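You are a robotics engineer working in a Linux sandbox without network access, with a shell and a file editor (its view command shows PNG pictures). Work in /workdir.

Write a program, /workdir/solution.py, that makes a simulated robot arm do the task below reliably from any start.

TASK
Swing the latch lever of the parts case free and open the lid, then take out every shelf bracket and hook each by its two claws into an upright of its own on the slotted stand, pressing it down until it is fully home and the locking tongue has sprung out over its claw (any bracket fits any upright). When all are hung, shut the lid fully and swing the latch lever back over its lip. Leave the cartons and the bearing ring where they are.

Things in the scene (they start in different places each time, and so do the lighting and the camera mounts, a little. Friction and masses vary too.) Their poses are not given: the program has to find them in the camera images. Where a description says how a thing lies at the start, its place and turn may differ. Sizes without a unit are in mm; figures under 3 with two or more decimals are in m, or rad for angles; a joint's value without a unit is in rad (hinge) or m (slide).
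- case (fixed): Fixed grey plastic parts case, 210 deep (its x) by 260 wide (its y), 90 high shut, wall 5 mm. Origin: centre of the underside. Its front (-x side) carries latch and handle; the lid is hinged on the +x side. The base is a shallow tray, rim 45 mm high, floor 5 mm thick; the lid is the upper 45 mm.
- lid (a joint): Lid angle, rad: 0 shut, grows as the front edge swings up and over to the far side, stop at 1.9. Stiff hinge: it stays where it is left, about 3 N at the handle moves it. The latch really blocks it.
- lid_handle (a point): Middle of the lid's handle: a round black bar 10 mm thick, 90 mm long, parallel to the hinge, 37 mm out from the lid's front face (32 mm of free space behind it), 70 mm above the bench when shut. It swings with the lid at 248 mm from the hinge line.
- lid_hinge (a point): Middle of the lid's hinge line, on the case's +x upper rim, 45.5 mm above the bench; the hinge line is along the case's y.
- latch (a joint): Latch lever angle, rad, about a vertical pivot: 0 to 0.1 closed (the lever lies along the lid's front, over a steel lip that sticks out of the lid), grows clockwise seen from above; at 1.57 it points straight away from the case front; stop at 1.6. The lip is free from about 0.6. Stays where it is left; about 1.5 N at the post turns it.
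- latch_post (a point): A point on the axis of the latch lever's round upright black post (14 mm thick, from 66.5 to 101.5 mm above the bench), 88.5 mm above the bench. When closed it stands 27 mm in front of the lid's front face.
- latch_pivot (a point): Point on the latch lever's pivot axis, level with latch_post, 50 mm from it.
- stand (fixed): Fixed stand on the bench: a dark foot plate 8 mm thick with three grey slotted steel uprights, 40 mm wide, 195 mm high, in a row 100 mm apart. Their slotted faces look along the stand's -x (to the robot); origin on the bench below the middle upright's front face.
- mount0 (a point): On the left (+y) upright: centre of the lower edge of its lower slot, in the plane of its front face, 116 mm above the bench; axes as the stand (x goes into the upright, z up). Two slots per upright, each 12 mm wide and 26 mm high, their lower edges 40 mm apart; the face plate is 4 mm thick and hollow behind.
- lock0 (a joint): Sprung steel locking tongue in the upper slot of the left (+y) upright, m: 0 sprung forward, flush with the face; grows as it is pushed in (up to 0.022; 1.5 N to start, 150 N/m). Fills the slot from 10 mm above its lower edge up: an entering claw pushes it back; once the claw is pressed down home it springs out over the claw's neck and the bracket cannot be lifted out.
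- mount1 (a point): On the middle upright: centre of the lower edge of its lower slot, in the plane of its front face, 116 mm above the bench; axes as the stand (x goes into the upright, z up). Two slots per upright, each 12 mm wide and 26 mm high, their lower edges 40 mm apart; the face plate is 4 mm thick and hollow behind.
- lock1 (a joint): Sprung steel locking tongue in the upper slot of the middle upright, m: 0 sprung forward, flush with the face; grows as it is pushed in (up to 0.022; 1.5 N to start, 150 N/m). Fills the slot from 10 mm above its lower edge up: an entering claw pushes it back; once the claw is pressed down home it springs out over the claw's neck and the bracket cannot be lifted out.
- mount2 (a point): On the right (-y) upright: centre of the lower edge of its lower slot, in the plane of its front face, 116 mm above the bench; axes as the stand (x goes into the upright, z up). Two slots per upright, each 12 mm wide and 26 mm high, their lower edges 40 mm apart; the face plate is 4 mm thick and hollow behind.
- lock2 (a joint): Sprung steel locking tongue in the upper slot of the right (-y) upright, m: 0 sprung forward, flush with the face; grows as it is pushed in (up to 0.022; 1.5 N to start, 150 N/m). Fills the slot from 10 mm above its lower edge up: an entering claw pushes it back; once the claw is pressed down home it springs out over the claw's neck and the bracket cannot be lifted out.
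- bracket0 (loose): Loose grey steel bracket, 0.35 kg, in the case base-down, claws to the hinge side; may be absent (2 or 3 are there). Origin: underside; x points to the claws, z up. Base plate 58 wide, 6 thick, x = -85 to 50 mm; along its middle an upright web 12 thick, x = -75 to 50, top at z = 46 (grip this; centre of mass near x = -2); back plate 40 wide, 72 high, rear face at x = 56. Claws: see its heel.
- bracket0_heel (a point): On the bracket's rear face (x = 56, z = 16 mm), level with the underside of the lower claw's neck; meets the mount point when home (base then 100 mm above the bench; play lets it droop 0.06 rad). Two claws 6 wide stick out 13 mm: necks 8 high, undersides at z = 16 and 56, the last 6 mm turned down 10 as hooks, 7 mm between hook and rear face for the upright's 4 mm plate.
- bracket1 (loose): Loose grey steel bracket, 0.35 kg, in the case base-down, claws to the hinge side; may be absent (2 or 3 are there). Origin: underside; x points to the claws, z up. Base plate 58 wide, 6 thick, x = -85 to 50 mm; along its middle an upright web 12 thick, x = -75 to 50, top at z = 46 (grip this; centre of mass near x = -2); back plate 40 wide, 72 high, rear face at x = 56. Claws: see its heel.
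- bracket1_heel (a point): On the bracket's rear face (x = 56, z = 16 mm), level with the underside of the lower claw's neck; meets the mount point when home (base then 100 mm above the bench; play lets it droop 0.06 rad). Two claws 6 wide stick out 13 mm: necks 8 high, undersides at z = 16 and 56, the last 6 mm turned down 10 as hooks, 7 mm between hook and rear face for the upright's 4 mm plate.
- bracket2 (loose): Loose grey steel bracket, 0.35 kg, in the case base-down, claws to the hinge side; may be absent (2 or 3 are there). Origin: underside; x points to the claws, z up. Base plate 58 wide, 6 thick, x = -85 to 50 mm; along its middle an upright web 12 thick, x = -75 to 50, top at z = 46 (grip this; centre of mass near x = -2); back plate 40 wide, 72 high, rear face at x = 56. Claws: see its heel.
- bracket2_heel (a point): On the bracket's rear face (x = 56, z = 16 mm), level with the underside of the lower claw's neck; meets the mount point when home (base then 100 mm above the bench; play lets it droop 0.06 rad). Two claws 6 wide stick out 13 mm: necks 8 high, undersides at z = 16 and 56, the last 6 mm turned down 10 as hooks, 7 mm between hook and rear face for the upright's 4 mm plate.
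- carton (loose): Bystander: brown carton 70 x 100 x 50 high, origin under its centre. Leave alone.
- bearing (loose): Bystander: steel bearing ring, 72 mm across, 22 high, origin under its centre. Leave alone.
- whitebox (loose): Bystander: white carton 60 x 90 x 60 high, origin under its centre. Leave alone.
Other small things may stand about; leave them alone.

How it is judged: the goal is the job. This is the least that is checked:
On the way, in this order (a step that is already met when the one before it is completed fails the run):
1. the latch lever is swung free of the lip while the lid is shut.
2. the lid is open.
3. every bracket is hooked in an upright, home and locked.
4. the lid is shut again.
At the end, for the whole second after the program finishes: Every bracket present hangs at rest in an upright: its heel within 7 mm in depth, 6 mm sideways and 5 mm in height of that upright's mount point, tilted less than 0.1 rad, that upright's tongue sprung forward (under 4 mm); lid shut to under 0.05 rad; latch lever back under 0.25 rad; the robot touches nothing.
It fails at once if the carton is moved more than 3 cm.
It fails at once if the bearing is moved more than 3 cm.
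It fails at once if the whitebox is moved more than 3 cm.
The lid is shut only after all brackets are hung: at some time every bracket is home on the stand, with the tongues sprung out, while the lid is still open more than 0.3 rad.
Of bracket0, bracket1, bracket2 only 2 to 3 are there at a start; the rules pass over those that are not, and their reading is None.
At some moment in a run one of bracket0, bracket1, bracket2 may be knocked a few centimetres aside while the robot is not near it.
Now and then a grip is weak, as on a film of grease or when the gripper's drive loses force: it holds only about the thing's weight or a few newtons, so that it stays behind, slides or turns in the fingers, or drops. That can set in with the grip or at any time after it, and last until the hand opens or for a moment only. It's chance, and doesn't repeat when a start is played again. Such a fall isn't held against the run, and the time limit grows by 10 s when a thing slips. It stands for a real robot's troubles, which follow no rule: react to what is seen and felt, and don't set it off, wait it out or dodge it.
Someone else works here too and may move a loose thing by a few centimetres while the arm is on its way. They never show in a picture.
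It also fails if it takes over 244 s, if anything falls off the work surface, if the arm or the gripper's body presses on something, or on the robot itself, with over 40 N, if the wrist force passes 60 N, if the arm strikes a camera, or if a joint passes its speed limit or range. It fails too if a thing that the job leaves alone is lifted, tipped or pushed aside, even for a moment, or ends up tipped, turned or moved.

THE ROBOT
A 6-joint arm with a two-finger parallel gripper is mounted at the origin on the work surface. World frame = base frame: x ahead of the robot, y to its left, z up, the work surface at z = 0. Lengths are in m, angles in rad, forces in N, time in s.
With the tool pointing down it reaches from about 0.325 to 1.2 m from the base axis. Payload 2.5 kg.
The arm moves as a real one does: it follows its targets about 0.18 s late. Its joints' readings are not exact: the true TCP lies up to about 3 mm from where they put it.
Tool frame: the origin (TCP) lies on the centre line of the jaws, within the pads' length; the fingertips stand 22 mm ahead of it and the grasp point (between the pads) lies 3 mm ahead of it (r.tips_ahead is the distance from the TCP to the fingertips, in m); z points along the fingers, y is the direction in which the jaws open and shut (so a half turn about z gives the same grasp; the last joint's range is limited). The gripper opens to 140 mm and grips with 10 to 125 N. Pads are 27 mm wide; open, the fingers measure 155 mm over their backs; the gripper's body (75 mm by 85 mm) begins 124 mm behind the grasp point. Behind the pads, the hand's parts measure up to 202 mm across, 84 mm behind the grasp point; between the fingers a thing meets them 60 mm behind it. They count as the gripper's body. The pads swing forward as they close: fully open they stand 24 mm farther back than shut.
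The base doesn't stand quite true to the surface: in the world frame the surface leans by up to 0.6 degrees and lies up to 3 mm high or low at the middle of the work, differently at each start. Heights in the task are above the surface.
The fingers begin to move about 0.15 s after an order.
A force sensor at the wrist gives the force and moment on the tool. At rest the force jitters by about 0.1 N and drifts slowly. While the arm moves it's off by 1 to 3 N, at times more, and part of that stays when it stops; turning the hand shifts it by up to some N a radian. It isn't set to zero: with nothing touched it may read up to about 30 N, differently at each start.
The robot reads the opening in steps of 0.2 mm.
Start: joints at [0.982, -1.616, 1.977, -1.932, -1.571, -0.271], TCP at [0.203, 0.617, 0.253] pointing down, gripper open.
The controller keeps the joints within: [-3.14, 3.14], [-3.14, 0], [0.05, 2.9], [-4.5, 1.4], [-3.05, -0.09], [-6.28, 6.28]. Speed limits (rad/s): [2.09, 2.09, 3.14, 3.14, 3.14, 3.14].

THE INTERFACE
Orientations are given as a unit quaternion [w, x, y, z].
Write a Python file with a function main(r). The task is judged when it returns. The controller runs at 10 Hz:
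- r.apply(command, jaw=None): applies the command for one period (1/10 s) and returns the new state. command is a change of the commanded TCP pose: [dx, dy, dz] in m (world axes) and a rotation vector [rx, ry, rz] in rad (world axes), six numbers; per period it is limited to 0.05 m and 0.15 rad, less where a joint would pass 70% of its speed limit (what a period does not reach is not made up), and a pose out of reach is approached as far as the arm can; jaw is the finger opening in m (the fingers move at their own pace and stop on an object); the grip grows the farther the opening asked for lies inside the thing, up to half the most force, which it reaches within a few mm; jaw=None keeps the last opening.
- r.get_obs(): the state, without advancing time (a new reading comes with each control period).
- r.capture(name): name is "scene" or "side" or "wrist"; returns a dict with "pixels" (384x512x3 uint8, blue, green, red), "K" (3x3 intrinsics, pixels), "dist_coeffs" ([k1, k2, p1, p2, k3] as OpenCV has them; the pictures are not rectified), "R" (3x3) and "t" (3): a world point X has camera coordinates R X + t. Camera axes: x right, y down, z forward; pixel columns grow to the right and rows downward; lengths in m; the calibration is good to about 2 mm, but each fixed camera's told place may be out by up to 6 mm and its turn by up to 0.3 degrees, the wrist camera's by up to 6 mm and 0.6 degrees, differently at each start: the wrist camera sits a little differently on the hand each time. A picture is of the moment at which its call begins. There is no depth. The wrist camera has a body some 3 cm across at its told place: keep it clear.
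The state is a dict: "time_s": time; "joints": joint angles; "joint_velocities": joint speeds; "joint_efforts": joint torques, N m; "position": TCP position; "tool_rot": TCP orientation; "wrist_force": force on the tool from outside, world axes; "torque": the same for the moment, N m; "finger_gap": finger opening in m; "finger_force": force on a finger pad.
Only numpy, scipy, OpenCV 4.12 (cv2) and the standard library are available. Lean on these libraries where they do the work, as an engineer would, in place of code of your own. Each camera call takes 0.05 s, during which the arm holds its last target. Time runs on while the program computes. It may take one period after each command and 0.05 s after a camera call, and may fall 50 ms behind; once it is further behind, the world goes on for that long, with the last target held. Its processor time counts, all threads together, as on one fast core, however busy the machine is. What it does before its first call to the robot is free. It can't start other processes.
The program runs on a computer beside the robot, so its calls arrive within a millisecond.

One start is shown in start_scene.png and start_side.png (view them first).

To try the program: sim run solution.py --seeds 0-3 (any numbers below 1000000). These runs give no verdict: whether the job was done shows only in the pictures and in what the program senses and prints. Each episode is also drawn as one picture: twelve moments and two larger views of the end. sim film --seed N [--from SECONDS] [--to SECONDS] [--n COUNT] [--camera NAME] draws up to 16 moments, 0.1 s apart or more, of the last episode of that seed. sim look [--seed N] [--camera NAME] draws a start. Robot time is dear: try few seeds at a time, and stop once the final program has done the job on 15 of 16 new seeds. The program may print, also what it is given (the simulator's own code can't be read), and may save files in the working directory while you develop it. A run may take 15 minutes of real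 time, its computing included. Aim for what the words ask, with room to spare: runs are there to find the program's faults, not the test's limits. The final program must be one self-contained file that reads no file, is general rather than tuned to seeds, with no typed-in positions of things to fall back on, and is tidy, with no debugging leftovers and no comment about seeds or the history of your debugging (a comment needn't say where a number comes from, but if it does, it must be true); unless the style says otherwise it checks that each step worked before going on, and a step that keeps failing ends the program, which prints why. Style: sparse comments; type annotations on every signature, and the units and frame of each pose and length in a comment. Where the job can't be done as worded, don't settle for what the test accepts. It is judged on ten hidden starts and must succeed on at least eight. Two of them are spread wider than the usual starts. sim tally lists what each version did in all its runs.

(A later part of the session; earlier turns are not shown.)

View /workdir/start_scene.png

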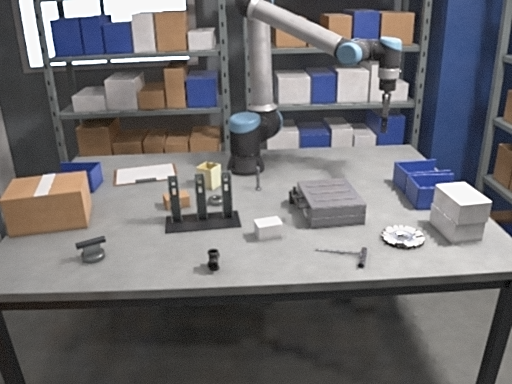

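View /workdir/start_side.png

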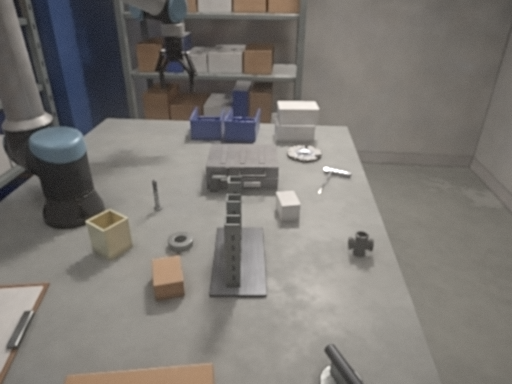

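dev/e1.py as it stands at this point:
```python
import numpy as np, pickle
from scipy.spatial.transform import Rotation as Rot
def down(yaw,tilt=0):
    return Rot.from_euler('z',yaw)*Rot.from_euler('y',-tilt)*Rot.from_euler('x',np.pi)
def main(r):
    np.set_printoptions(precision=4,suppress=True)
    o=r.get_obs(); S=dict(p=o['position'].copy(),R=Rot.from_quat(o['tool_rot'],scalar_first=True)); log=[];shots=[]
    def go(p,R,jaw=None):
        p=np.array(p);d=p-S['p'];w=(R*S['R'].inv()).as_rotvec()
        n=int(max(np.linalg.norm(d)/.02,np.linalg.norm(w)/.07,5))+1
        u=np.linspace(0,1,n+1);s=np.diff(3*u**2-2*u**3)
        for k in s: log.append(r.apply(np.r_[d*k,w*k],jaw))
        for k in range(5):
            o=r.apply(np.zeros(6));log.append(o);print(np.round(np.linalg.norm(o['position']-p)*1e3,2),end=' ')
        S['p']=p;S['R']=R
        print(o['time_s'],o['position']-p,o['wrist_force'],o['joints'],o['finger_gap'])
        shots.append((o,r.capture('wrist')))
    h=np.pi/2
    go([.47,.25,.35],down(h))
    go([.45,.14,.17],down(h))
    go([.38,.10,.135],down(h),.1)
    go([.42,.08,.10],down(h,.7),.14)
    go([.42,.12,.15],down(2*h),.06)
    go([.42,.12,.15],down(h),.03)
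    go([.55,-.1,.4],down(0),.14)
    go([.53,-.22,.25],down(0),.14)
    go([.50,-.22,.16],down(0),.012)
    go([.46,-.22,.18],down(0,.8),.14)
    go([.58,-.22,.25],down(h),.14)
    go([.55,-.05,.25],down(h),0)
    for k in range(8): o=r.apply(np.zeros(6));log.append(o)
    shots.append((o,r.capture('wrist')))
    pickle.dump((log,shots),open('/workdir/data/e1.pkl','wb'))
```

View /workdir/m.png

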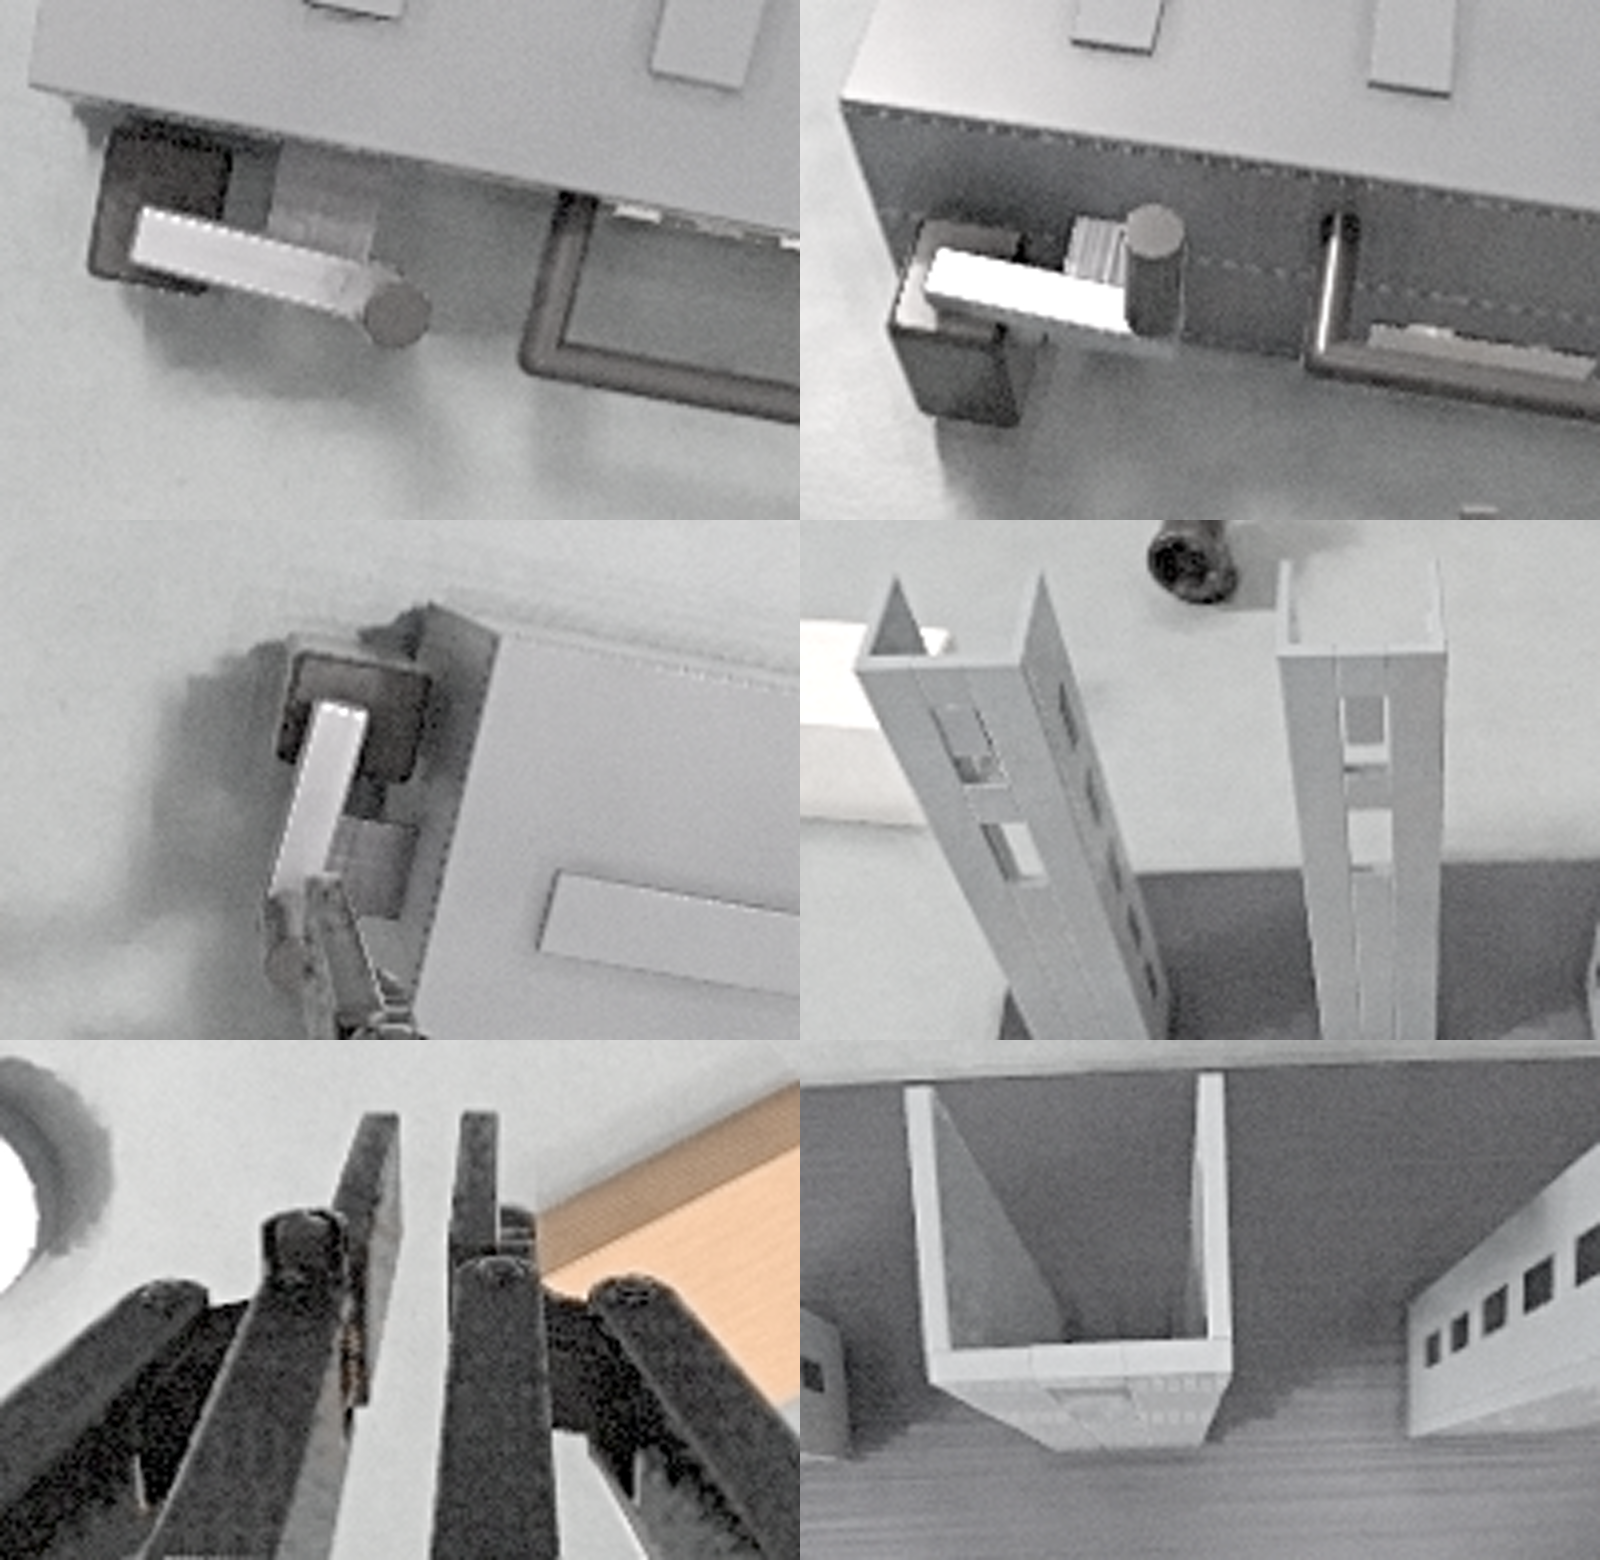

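```bash
cd /workdir; cat > dev/vis.py <<'E'
"""Opens the parts case, hangs its brackets on the slotted stand and shuts the case again.

Lengths are in m, angles in rad, forces in N and times in s unless a comment says otherwise.
A pose is a 4x4 matrix; "a in b" maps coordinates of frame a to frame b.
Things are found by fitting their edges to the wrist camera's pictures.
"""
from __future__ import annotations

from itertools import product
from typing import Any, Callable, Sequence

import cv2
import numpy as np
from scipy.spatial.transform import Rotation

Array = np.ndarray
Numbers = Sequence[float]
MM = 1e-3
inv = np.linalg.inv
norm = np.linalg.norm


def pose(x: float = 0, y: float = 0, z: float = 0, rx: float = 0, ry: float = 0, rz: float = 0) -> Array:
    # Shift (m) and turns (rad) about the parent frame's x, y and z, in that order.
    cx, cy, cz = np.cos((rx, ry, rz))
    sx, sy, sz = np.sin((rx, ry, rz))
    return np.array([[cz * cy, cz * sy * sx - sz * cx, cz * sy * cx + sz * sx, x],
                     [sz * cy, sz * sy * sx + cz * cx, sz * sy * cx - cz * sx, y],
                     [-sy, cy * sx, cy * cx, z],
                     [0, 0, 0, 1]])


def carry(frame: Array, points: Array | Numbers) -> Array:
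    # Points (m) of a frame, expressed in its parent frame.
    return np.asarray(points) @ frame[:3, :3].T + frame[:3, 3]


def heading(frame: Array) -> float:
    # Direction (rad) of a frame's x axis about its parent's z.
    return float(np.arctan2(frame[1, 0], frame[0, 0]))


def rotvec(frame: Array) -> Array:
    # A frame's turn as a rotation vector (rad) in its parent frame.
    return Rotation.from_matrix(frame[:3, :3]).as_rotvec()


class Shape:
    """Edge samples of a body made of boxes and round rods."""

    def __init__(self, boxes: Sequence[Numbers], rods: Sequence[Numbers] = (),
                 screens: Sequence[Numbers] = (), step: float = 4) -> None:
        # All in mm in the body's frame. Box: x0, x1, y0, y1, z0, z1; rod: both ends, radius.
        # Screens are boxes that hide edges but contribute none.
        solid = np.array([*boxes, *screens], float) * MM
        self.lo, self.hi = solid[:, 0::2], solid[:, 1::2]
        rows = []
        for box, axis in product(solid[:len(boxes)].reshape(-1, 3, 2), range(3)):
            along, u, v = np.roll(np.eye(3), -axis, axis=0)
            spans = np.roll(box, -axis, axis=0)
            for a, b in product(spans[1], spans[2]):
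                points = self._line(*(s * along + a * u + b * v for s in spans[0]), step * MM)
                filled = sum(self.contains(points + 1e-4 * (i * u + j * v)) for i, j in product((-1, 1), repeat=2))
                rows += [(*p, *along, 0) for p in points[filled % 2 == 1]]
        for rod in np.array(rods, float) * MM:
            along = (rod[3:6] - rod[:3]) / norm(rod[3:6] - rod[:3])
            rows += [(*p, *along, side * rod[6]) for side in (-1, 1) for p in self._line(rod[:3], rod[3:6], step * MM)]
        self.points, self.tangents, self.radii = np.split(np.array(rows), (3, 6), axis=1)

    @staticmethod
    def _line(start: Array, end: Array, step: float) -> Array:
        # m, body frame
        count = int(round(norm(end - start) / step))
        return start + np.outer((np.arange(count) + 0.5) / max(count, 1), end - start)

    def contains(self, points: Array) -> Array:
        # points: m, body frame
        return ((points[:, None] > self.lo) & (points[:, None] < self.hi)).all(2).any(1)

    def hides(self, points: Array, eye: Array) -> Array:
        # points, eye: m, body frame
        rays = (eye - points + 1e-12).T[:, :, None]
        a, b = ((side.T[:, None] - points.T[:, :, None]) / rays for side in (self.lo, self.hi))
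        enter, leave = np.minimum(a, b).max(0), np.maximum(a, b).min(0)
        return (leave > np.maximum(enter, 0) + 1e-3).any(1)

    def outline(self, eye: Array) -> tuple[Array, Array]:
        # Edge points (m) and tangents seen from eye (m), all in the body frame.
        across = np.cross(self.tangents, eye - self.points)
        points = self.points + self.radii * across / norm(across, axis=1, keepdims=True)
        seen = ~self.hides(points, eye)
        return points[seen], self.tangents[seen]


def fingertip_z(gap: float) -> float:
    # Fingertips' z (mm, tool frame) at an opening of gap mm; the pads swing on 100 mm links.
    return float(np.sqrt(100 ** 2 - (gap / 2 - 4.9) ** 2) - 77.9)


def finger_pads(gap: float) -> Shape:
    # mm, tool frame
    y, z = gap / 2, fingertip_z(gap)
    sides = ((y, y + 7.5), (-y - 7.5, -y))
    return Shape([(-13.5, 13.5, *s, z - 25, z) for s in sides],
                 screens=[(-13.5, 13.5, *s, z - 65, z - 25) for s in sides], step=1.5)


def hand_hulls(gap: float) -> list[Array]:
    # Corners (m, tool frame) of convex pieces that enclose the hand at an opening of gap mm.
    y, z = gap / 2, fingertip_z(gap)
    pieces = ([(15, y - 1.5, z + 1), (15, y + 9, z + 1), (16, y - 1.5, z - 67), (16, y + 20, z - 67)],
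              [(21, y - 1, z - 62), (21, y + 38, z - 68), (22, 4, -150), (22, 70, -140)],
              [(40, 0, -116), (40, 48, -116), (40, 0, -160), (40, 48, -160)])
    return [MM * np.array([(front * a, side * b, c) for a, b, c in piece for front in (-1, 1)])
            for piece in pieces for side in (-1, 1)]


class View:
    """One rectified wrist picture, as gradients of its log brightness."""

    def __init__(self, shot: dict[str, Any], tool: Array, gap: float, mount_error: Array) -> None:
        # tool: TCP in world; gap: m; mount_error: true camera in told camera (m).
        self.K = np.array(shot["K"], float)
        self.tool, self.gap = tool, gap
        self.told = inv(np.vstack([np.c_[shot["R"], shot["t"]], (0, 0, 0, 1)]))  # told camera in world
        self.pixels = cv2.undistort(shot["pixels"], self.K, np.array(shot["dist_coeffs"], float))
        grey = np.log(cv2.cvtColor(self.pixels.astype(np.float32), cv2.COLOR_BGR2GRAY) + 30)
        grey = cv2.GaussianBlur(grey, (0, 0), 0.6)
        self.gradient = cv2.merge([cv2.Scharr(grey, -1, 1, 0, scale=1 / 32), cv2.Scharr(grey, -1, 0, 1, scale=1 / 32)])
        self.correct(mount_error)

    def correct(self, mount_error: Array) -> None:
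        # mount_error: true camera in told camera (m)
        self.camera = self.told @ mount_error  # camera in world
        self.clear = np.full(self.gradient.shape[:2], 255, np.uint8)
        for hull in hand_hulls(self.gap / MM):
            corners = self.project(carry(inv(self.camera) @ self.tool, hull))
            cv2.fillConvexPoly(self.clear, cv2.convexHull(corners.round().astype(np.int32)), 0)

    def project(self, points: Array) -> Array:
        # m in the camera frame -> pixels
        return points[:, :2] / np.maximum(points[:, 2:], 0.01) * self.K.diagonal()[:2] + self.K[:2, 2]

    def shows(self, uv: Array, behind_hand: bool = True) -> Array:
        # uv: pixels
        size = np.array(self.clear.shape[::-1])
        ok = ((uv > 3) & (uv < size - 4)).all(1)
        col, row = np.clip(uv.round().astype(int), 0, size - 1).T
        return ok & (self.clear[row, col] > 0) if behind_hand else ok

    def edge_strength(self, uv: Array, normals: Array, offsets: Array) -> Array:
        # Strength (0 to 1) of an edge across each normal, at offsets (pixels) from uv (pixels).
        tangents = normals[:, ::-1] * (1, -1)
        grid = uv[:, None] + offsets[:, None] * normals[:, None]
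        g = sum(cv2.remap(self.gradient, (grid + k * tangents[:, None]).astype(np.float32), None, cv2.INTER_CUBIC)
                for k in (-1.5, 0, 1.5)) / 3
        return saturate(np.einsum("ijk,ik->ij", g, normals), np.einsum("ijk,ik->ij", g, tangents))


def saturate(across: Array, along: Array) -> Array:
    contrast = np.maximum(np.abs(across) - 2 * np.abs(along) - 0.002, 0)
    return contrast / (contrast + 0.015)


class Part:
    """A shape in a view; place maps a fit's parameters to the shape's pose in the camera frame (m)."""

    def __init__(self, shape: Shape, view: View, place: Callable[[Array], Array], is_hand: bool = False,
                 screens: Sequence[tuple[Shape, Array]] = ()) -> None:
        # screens: other bodies that may hide it, with their poses in world (m)
        self.shape, self.view, self.place, self.is_hand, self.screens = shape, view, place, is_hand, screens

    def edges(self, x: Array) -> tuple[Array, Array, Array]:
        # Visible edge points (m, body frame), their pixels and their normals in the picture.
        frame = self.place(x)
        points, tangents = self.shape.outline(inv(frame)[:3, 3])
        uv = self.view.project(carry(frame, points))
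        run = self.view.project(carry(frame, points + MM * tangents)) - uv
        length = norm(run, axis=1)
        keep = self.view.shows(uv, not self.is_hand) & (length > 0.25 * length.max(initial=0))
        for shape, where in self.screens:
            camera = inv(where) @ self.view.camera
            keep &= ~shape.hides(carry(camera @ frame, points), camera[:3, 3])
        return points[keep], uv[keep], run[keep, ::-1] * (1, -1) / length[keep, None]


def support(parts: Sequence[Part], x: Array, least: int = 20) -> float:
    """Mean strength (0 to 1) of the pictures' edges under the model's edges."""
    found = []
    for part in parts:
        _, uv, normals = part.edges(x)
        if len(uv):
            found.extend(part.view.edge_strength(uv, normals, np.array((-0.6, 0, 0.6))).max(1))
    return float(np.sum(found) / max(len(found), least))


def fit(parts: Sequence[Part], spread: Numbers, reaches: Numbers, start: Array | None = None) -> Array:
    """Parameters that lay the model's edges on the pictures', with a zero-mean prior of the given spread."""
    # reaches: how far each round looks for an edge, pixels
    spread = np.array(spread)
    x = np.zeros(len(spread)) if start is None else start.copy()
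    for reach in reaches:
        offsets = np.arange(-reach - 0.5, reach + 0.6, 0.5)
        slopes, misses, trusts = [], [], []
        for part in parts:
            points, uv, normals = part.edges(x)
            if not len(uv):
                continue
            s = part.view.edge_strength(uv, normals, offsets)
            peaks = s[:, 1:-1] * ((s[:, 1:-1] >= s[:, :-2]) & (s[:, 1:-1] > s[:, 2:]))
            k = (peaks * np.exp(-0.5 * (offsets[1:-1] / reach) ** 2)).argmax(1)
            rows = np.arange(len(k))
            left, mid, right = (s[rows, k + j] / (1 - s[rows, k + j]) for j in range(3))
            misses.append(offsets[k + 1] + 0.25 * np.clip((right - left) / (2 * mid - left - right + 1e-9), -1, 1))
            trusts.append(peaks[rows, k] ** 2)
            moved = [part.view.project(carry(part.place(x + dx), points)) - uv for dx in 1e-3 * np.diag(spread)]
            slopes.append(1e3 * np.einsum("jik,ik->ij", moved, normals))
        if not misses:
            break
        slope, miss, trust = (np.concatenate(a) for a in (slopes, misses, trusts))
        step = np.zeros(len(x))
        for scale in (1.0, 0.5, 0.3, 0.2, 0.2):
            weighted = slope.T * trust / (1 + ((miss - slope @ step) / (scale * reach + 0.2)) ** 2) ** 2
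            step = np.linalg.solve(weighted @ slope + np.eye(len(x)), weighted @ miss - x / spread)
        x += step * spread
    return x


def search(shape: Shape, view: View, rest: Array, radius: float, turns: Array, cell: float,
           count: int) -> list[Array]:
    """The likeliest poses in world (m) of a shape that lies like rest, shifted level and turned about the vertical."""
    # rest: shape in world (m); radius: largest shift (m); turns: rad; cell: grid size (m)
    bins = 24
    margin = int(norm(shape.points, axis=1).max() / cell) + 4
    side = 2 * int(radius / cell) + 1
    size = side + 2 * margin
    corner = rest[:2, 3] - cell * (size // 2)
    to_pixels = view.K @ inv(view.camera)[:3]
    gradient = view.gradient * (view.clear > 0)[..., None]
    planes: dict[int, Array] = {}
    layers: dict[tuple[int, int], Array] = {}

    def layer(level: int, direction: int) -> Array:
        # Edge strength in one direction on the level plane at z = level * cell (m, world).
        if level not in planes:
            warp = to_pixels @ np.array([[cell, 0, corner[0]], [0, cell, corner[1]], [0, 0, level * cell], [0, 0, 1]])
            g = cv2.warpPerspective(gradient, warp @ np.diag((0.5, 0.5, 1)), (2 * size, 2 * size),
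                                    flags=cv2.INTER_LINEAR | cv2.WARP_INVERSE_MAP)
            planes[level] = cv2.transform(g, view.camera[:2, :2])
        if (level, direction) not in layers:
            along, across = cv2.split(cv2.transform(planes[level], pose(rz=-direction * np.pi / bins)[:2, :2]))
            layers[level, direction] = cv2.dilate(saturate(across, along), np.ones((3, 3)))[::2, ::2].copy()
        return layers[level, direction]

    best, best_turn = np.zeros((side, side), np.float32), np.zeros((side, side))
    for turn in turns:
        frame = pose(*rest[:3, 3], rz=turn) @ pose(*-rest[:3, 3]) @ rest
        points, tangents = shape.outline(carry(inv(frame), frame[:3, 3] + (0, 0, 5)))
        points, tangents = carry(frame, points) - (*rest[:2, 3], 0), tangents @ frame[:3, :3].T
        directions = np.round(np.arctan2(tangents[:, 1], tangents[:, 0]) * bins / np.pi) % bins
        samples = np.c_[np.round(points / cell), directions].astype(int)[np.abs(tangents[:, 2]) < 0.3]
        total = np.zeros((side, side), np.float32)
        for i, j, level, direction in samples.tolist():
            total += layer(level, direction)[margin + j:margin + j + side, margin + i:margin + i + side]
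        total /= len(samples)
        best_turn[total > best] = turn
        best = np.maximum(best, total)
    rows, cols = np.nonzero((best == cv2.dilate(best, np.ones((7, 7)))) & (best > 0))
    order = np.argsort(-best[rows, cols])[:count]
    return [pose(*(rest[:3, 3] + cell * np.array((i - side // 2, j - side // 2, 0))), rz=best_turn[j, i])
            @ pose(*-rest[:3, 3]) @ rest for j, i in zip(rows[order], cols[order])]
E
cat > dev/u.py <<'E'
import numpy as np,cv2,pickle,time
from scipy.spatial.transform import Rotation
np.set_printoptions(precision=4,suppress=True,linewidth=160)
def toolpose(o):
    T=np.eye(4);T[:3,:3]=Rotation.from_quat(o['tool_rot'],scalar_first=True).as_matrix();T[:3,3]=o['position'];return T
def draw(view,parts,x,z=2,col=(0,255,0),im=None):
    if im is None:
        im=cv2.resize(view.pixels,None,fx=z,fy=z,interpolation=cv2.INTER_CUBIC)
        m=cv2.resize(view.clear,None,fx=z,fy=z,interpolation=0)==0
        im[m,0]=np.minimum(im[m,0].astype(int)+50,255)
    for p in parts:
        if p.view is view:
            for u in p.edges(x)[1]:
                a,b=np.round((u+.5)*z-.5).astype(int); im[b:b+2,a:a+1]=col
    return im
def grid(ims,n,name='m.png'):
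    ims=list(ims)
    while len(ims)%n: ims.append(np.zeros_like(ims[0]))
    cv2.imwrite('/workdir/'+name,np.vstack([np.hstack(ims[i:i+n]) for i in range(0,len(ims),n)]))
E
cat > dev/a1.py <<'E'
from vis import *
from u import *
l,s=pickle.load(open('/workdir/data/e1.pkl','rb'))
V=[View(c,toolpose(o),o['finger_gap'],np.eye(4)) for o,c in s]
for v in V[:4]:print((inv(v.tool)@v.told)[:3,3],rotvec(inv(v.tool)@v.told))
CASE=Shape([(-105,105,-130,130,0,90)],[(-142,-45,70,-142,45,70,5)],step=6)
STAND=Shape([b for y in(-100,0,100) for b in[(0,4,y-20,y+20,8,195),(4,36,y-20,y-17,8,195),(4,36,y+17,y+20,8,195)]],step=5)
def loc(S,v,rest):
    t=time.time();c=search(S,v,rest,.2,np.arange(-.7,.7,.03),.003,5);print('t',time.time()-t)
    res=[]
    for T in c:
        P=[Part(S,v,lambda x:inv(v.camera)@T@pose(x[0],x[1],x[2],rz=x[3]))]
        x=fit(P,[.01,.01,.005,.05],[4,3,2,2]);res.append((support(P,x),T@pose(x[0],x[1],x[2],rz=x[3])));print(res[-1][0],res[-1][1][:3,3],heading(res[-1][1]))
    return max(res,key=lambda a:a[0])[1]
C=loc(CASE,V[0],pose(.47,.3,rz=1.57));S=loc(STAND,V[7],pose(.6,-.2))
P=[Part(CASE,V[i],lambda x,v=V[i]:inv(v.told@pose(*x[:6]))@C@pose(*x[6:12])) for i in range(7)]
P+=[Part(STAND,V[i],lambda x,v=V[i]:inv(v.told@pose(*x[:6]))@S@pose(*x[12:18])) for i in range(6,11)]
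F=[Part(finger_pads(v.gap/MM),v,lambda x,v=v:inv(v.told@pose(*x[:6]))@v.tool,True) for v in V[:11]]
sp=[.004]*3+[.007]*3+([.01,.01,.005,.01,.01,.02])*2
x=fit(F,sp,[8,6,4,3,2,2]);print('fingers',x[:6],support(F,x))
x1=fit(P,sp,[8,8,6,6,4,4,3,2,2,2],x);print('objs',x1.reshape(3,6),support(P,x1))
x=fit(P+F,sp,[4,4,3,2,2,2],x1);print('all',x.reshape(3,6),support(P,x),support(F,x))
for v in V:v.correct(pose(*x[:6]))
pickle.dump((pose(*x[:6]),C@pose(*x[6:12]),S@pose(*x[12:])),open('/workdir/data/a1.pkl','wb'))
grid([draw(V[i],P+F,x) for i in (1,3,4,8)],2)
E
python3 dev/a1.py
```

View /workdir/m.png

```text
[ 0.0796  0.0155 -0.2025] [-0.1891 -0.191   1.5615]
[ 0.0796  0.0155 -0.2025] [-0.1891 -0.191   1.5615]
[ 0.0796  0.0155 -0.2025] [-0.1891 -0.191   1.5615]
[ 0.0796  0.0155 -0.2024] [-0.1891 -0.191   1.5615]
t 0.21453428268432617
0.7339761115780875 [0.508  0.2685 0.0064] 1.38962793442359
0.5688546331035086 [0.5223 0.2658 0.0067] 1.388137239944825
0.5464355020807589 [0.5581 0.2592 0.0064] 1.3882635972698085
0.5278252823347483 [0.5757 0.256  0.0061] 1.388279684636249
0.457174381533426 [0.4589 0.2776 0.0066] 1.390175786388919
t 0.31166577339172363
0.7434377011073668 [ 0.5949 -0.2181  0.0005] 0.03917450272494498
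0.5587859948730697 [ 0.591  -0.1206  0.0058] 0.04311732424714147
0.45675663623929785 [ 0.5992 -0.3203  0.0034] 0.039626399918594984
0.39225510477313047 [ 0.5964 -0.2584  0.    ] 0.04525116140997235
0.33628713890625966 [ 0.5946 -0.1546 -0.0005] 0.012958777974568578
fingers [-0.0005 -0.0055  0.0033  0.0012  0.0016 -0.0004] 0.7778769587802723
objs [[-0.0018 -0.0024 -0.0002  0.0079  0.0082  0.0078]
 [ 0.007  -0.0014 -0.0001  0.0047 -0.0056 -0.0029]
 [ 0.0051 -0.0018  0.0034  0.0068 -0.002  -0.0045]] 0.737873544112744
all [[-0.0015 -0.0041  0.0022  0.006   0.0072  0.0038]
 [ 0.0078  0.0003 -0.0005  0.0074 -0.0039  0.0024]
 [ 0.0057 -0.0016  0.0008  0.0067 -0.0024 -0.0013]] 0.7326285588360223 0.7792824079336556
```

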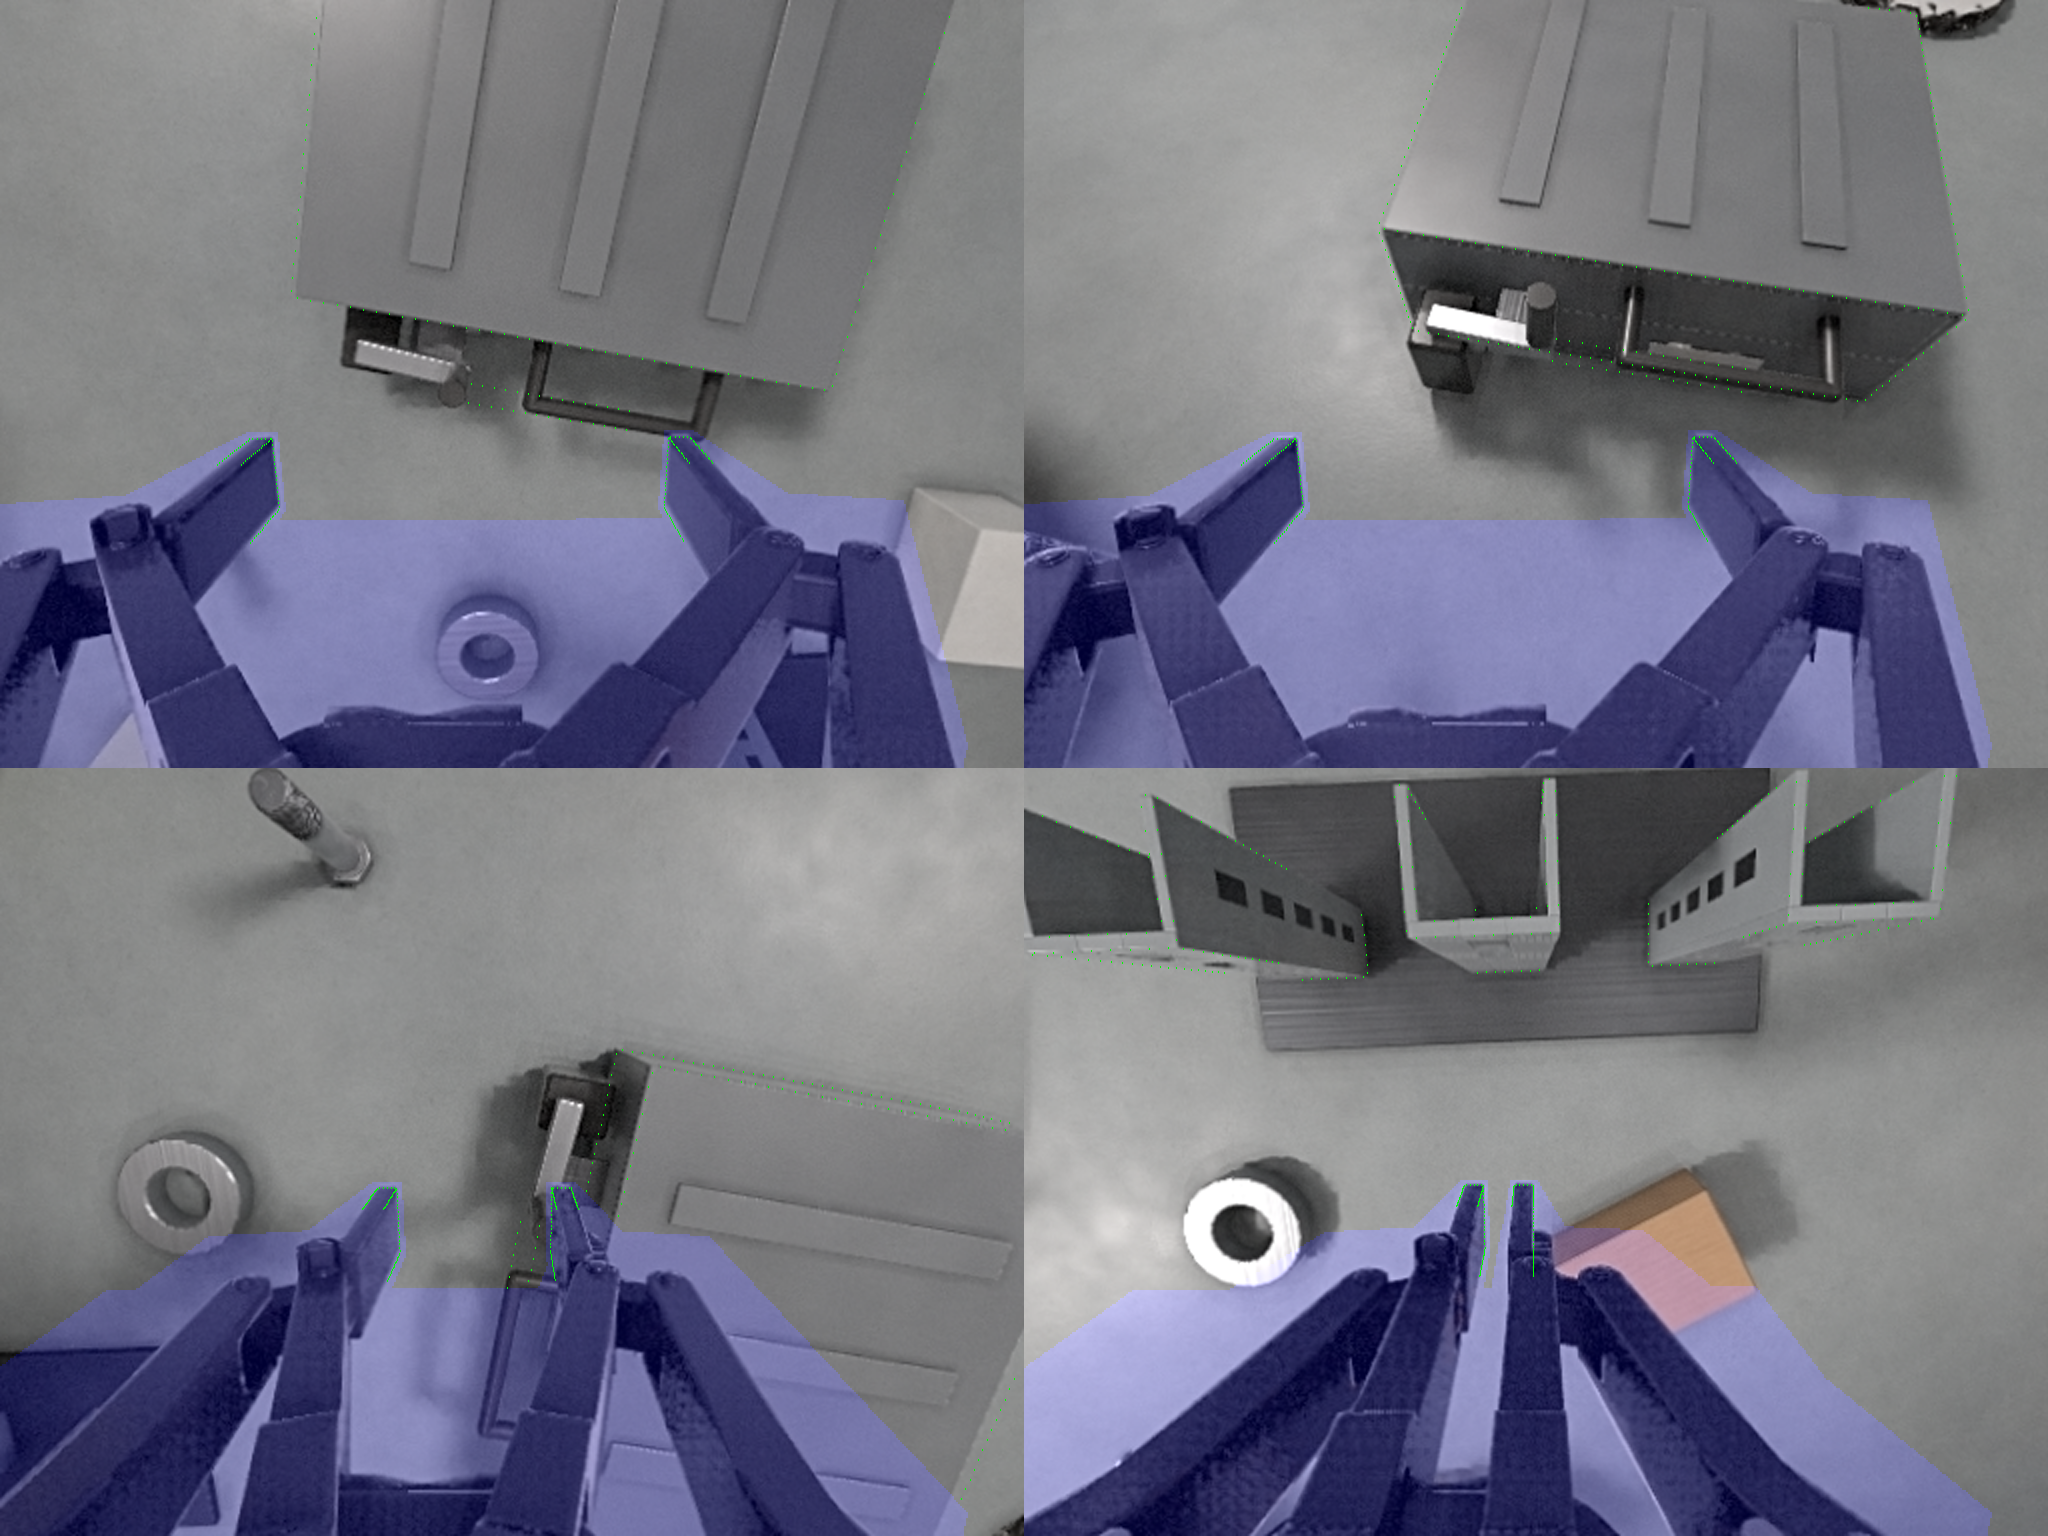

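```bash
cd /workdir; cat >> dev/u.py <<'E'
def ortho(v,T,z,x0,x1,y0,y1,s=6,gain=1.5):
    # image: up = +x, left = +y
    ys=np.arange(y1,y0,-1/s);xs=np.arange(x1,x0,-1/s)
    Y,X=np.meshgrid(ys,xs);P=np.stack([X,Y,0*X+z],-1).reshape(-1,3)*1e-3
    M=np.linalg.inv(v.camera)@T
    uv=v.project(P@M[:3,:3].T+M[:3,3]).reshape(*X.shape,2).astype(np.float32)
    im=cv2.convertScaleAbs(cv2.remap(v.pixels,uv,None,cv2.INTER_CUBIC),alpha=gain)
    for x in range(int(np.ceil(x0/10))*10,x1,10):
        r=int((x1-x)*s);im[r:r+1,::4]=(0,0,255);cv2.putText(im,str(x),(0,r),0,.4,(0,255,255))
    for y in range(int(np.ceil(y0/10))*10,y1,10):
        c=int((y1-y)*s);im[::4,c:c+1]=(0,0,255);cv2.putText(im,str(y),(c,10),0,.4,(0,255,255))
    return im
E
cat > dev/a2.py <<'E'
from vis import *
from u import *
l,s=pickle.load(open('/workdir/data/e1.pkl','rb'))
E,C,S=pickle.load(open('/workdir/data/a1.pkl','rb'))
V=[View(c,toolpose(o),o['finger_gap'],E) for o,c in s]
grid([ortho(V[2],C,70,-155,-95,-130,130),ortho(V[2],C,101.5,-155,-115,-130,130),ortho(V[4],C,66.5,-155,-95,-130,130),ortho(V[1],C,92,-110,-60,-130,130),ortho(V[0],C,92,60,110,-130,130)],1)
grid([ortho(V[7],S,8,-60,100,-160,160,5),ortho(V[7],S,195,-10,50,-160,160,5),ortho(V[10],S,195,-10,50,-160,160,5)],1,'n.png')
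E
python3 dev/a2.py
```

View /workdir/m.png

View /workdir/n.png

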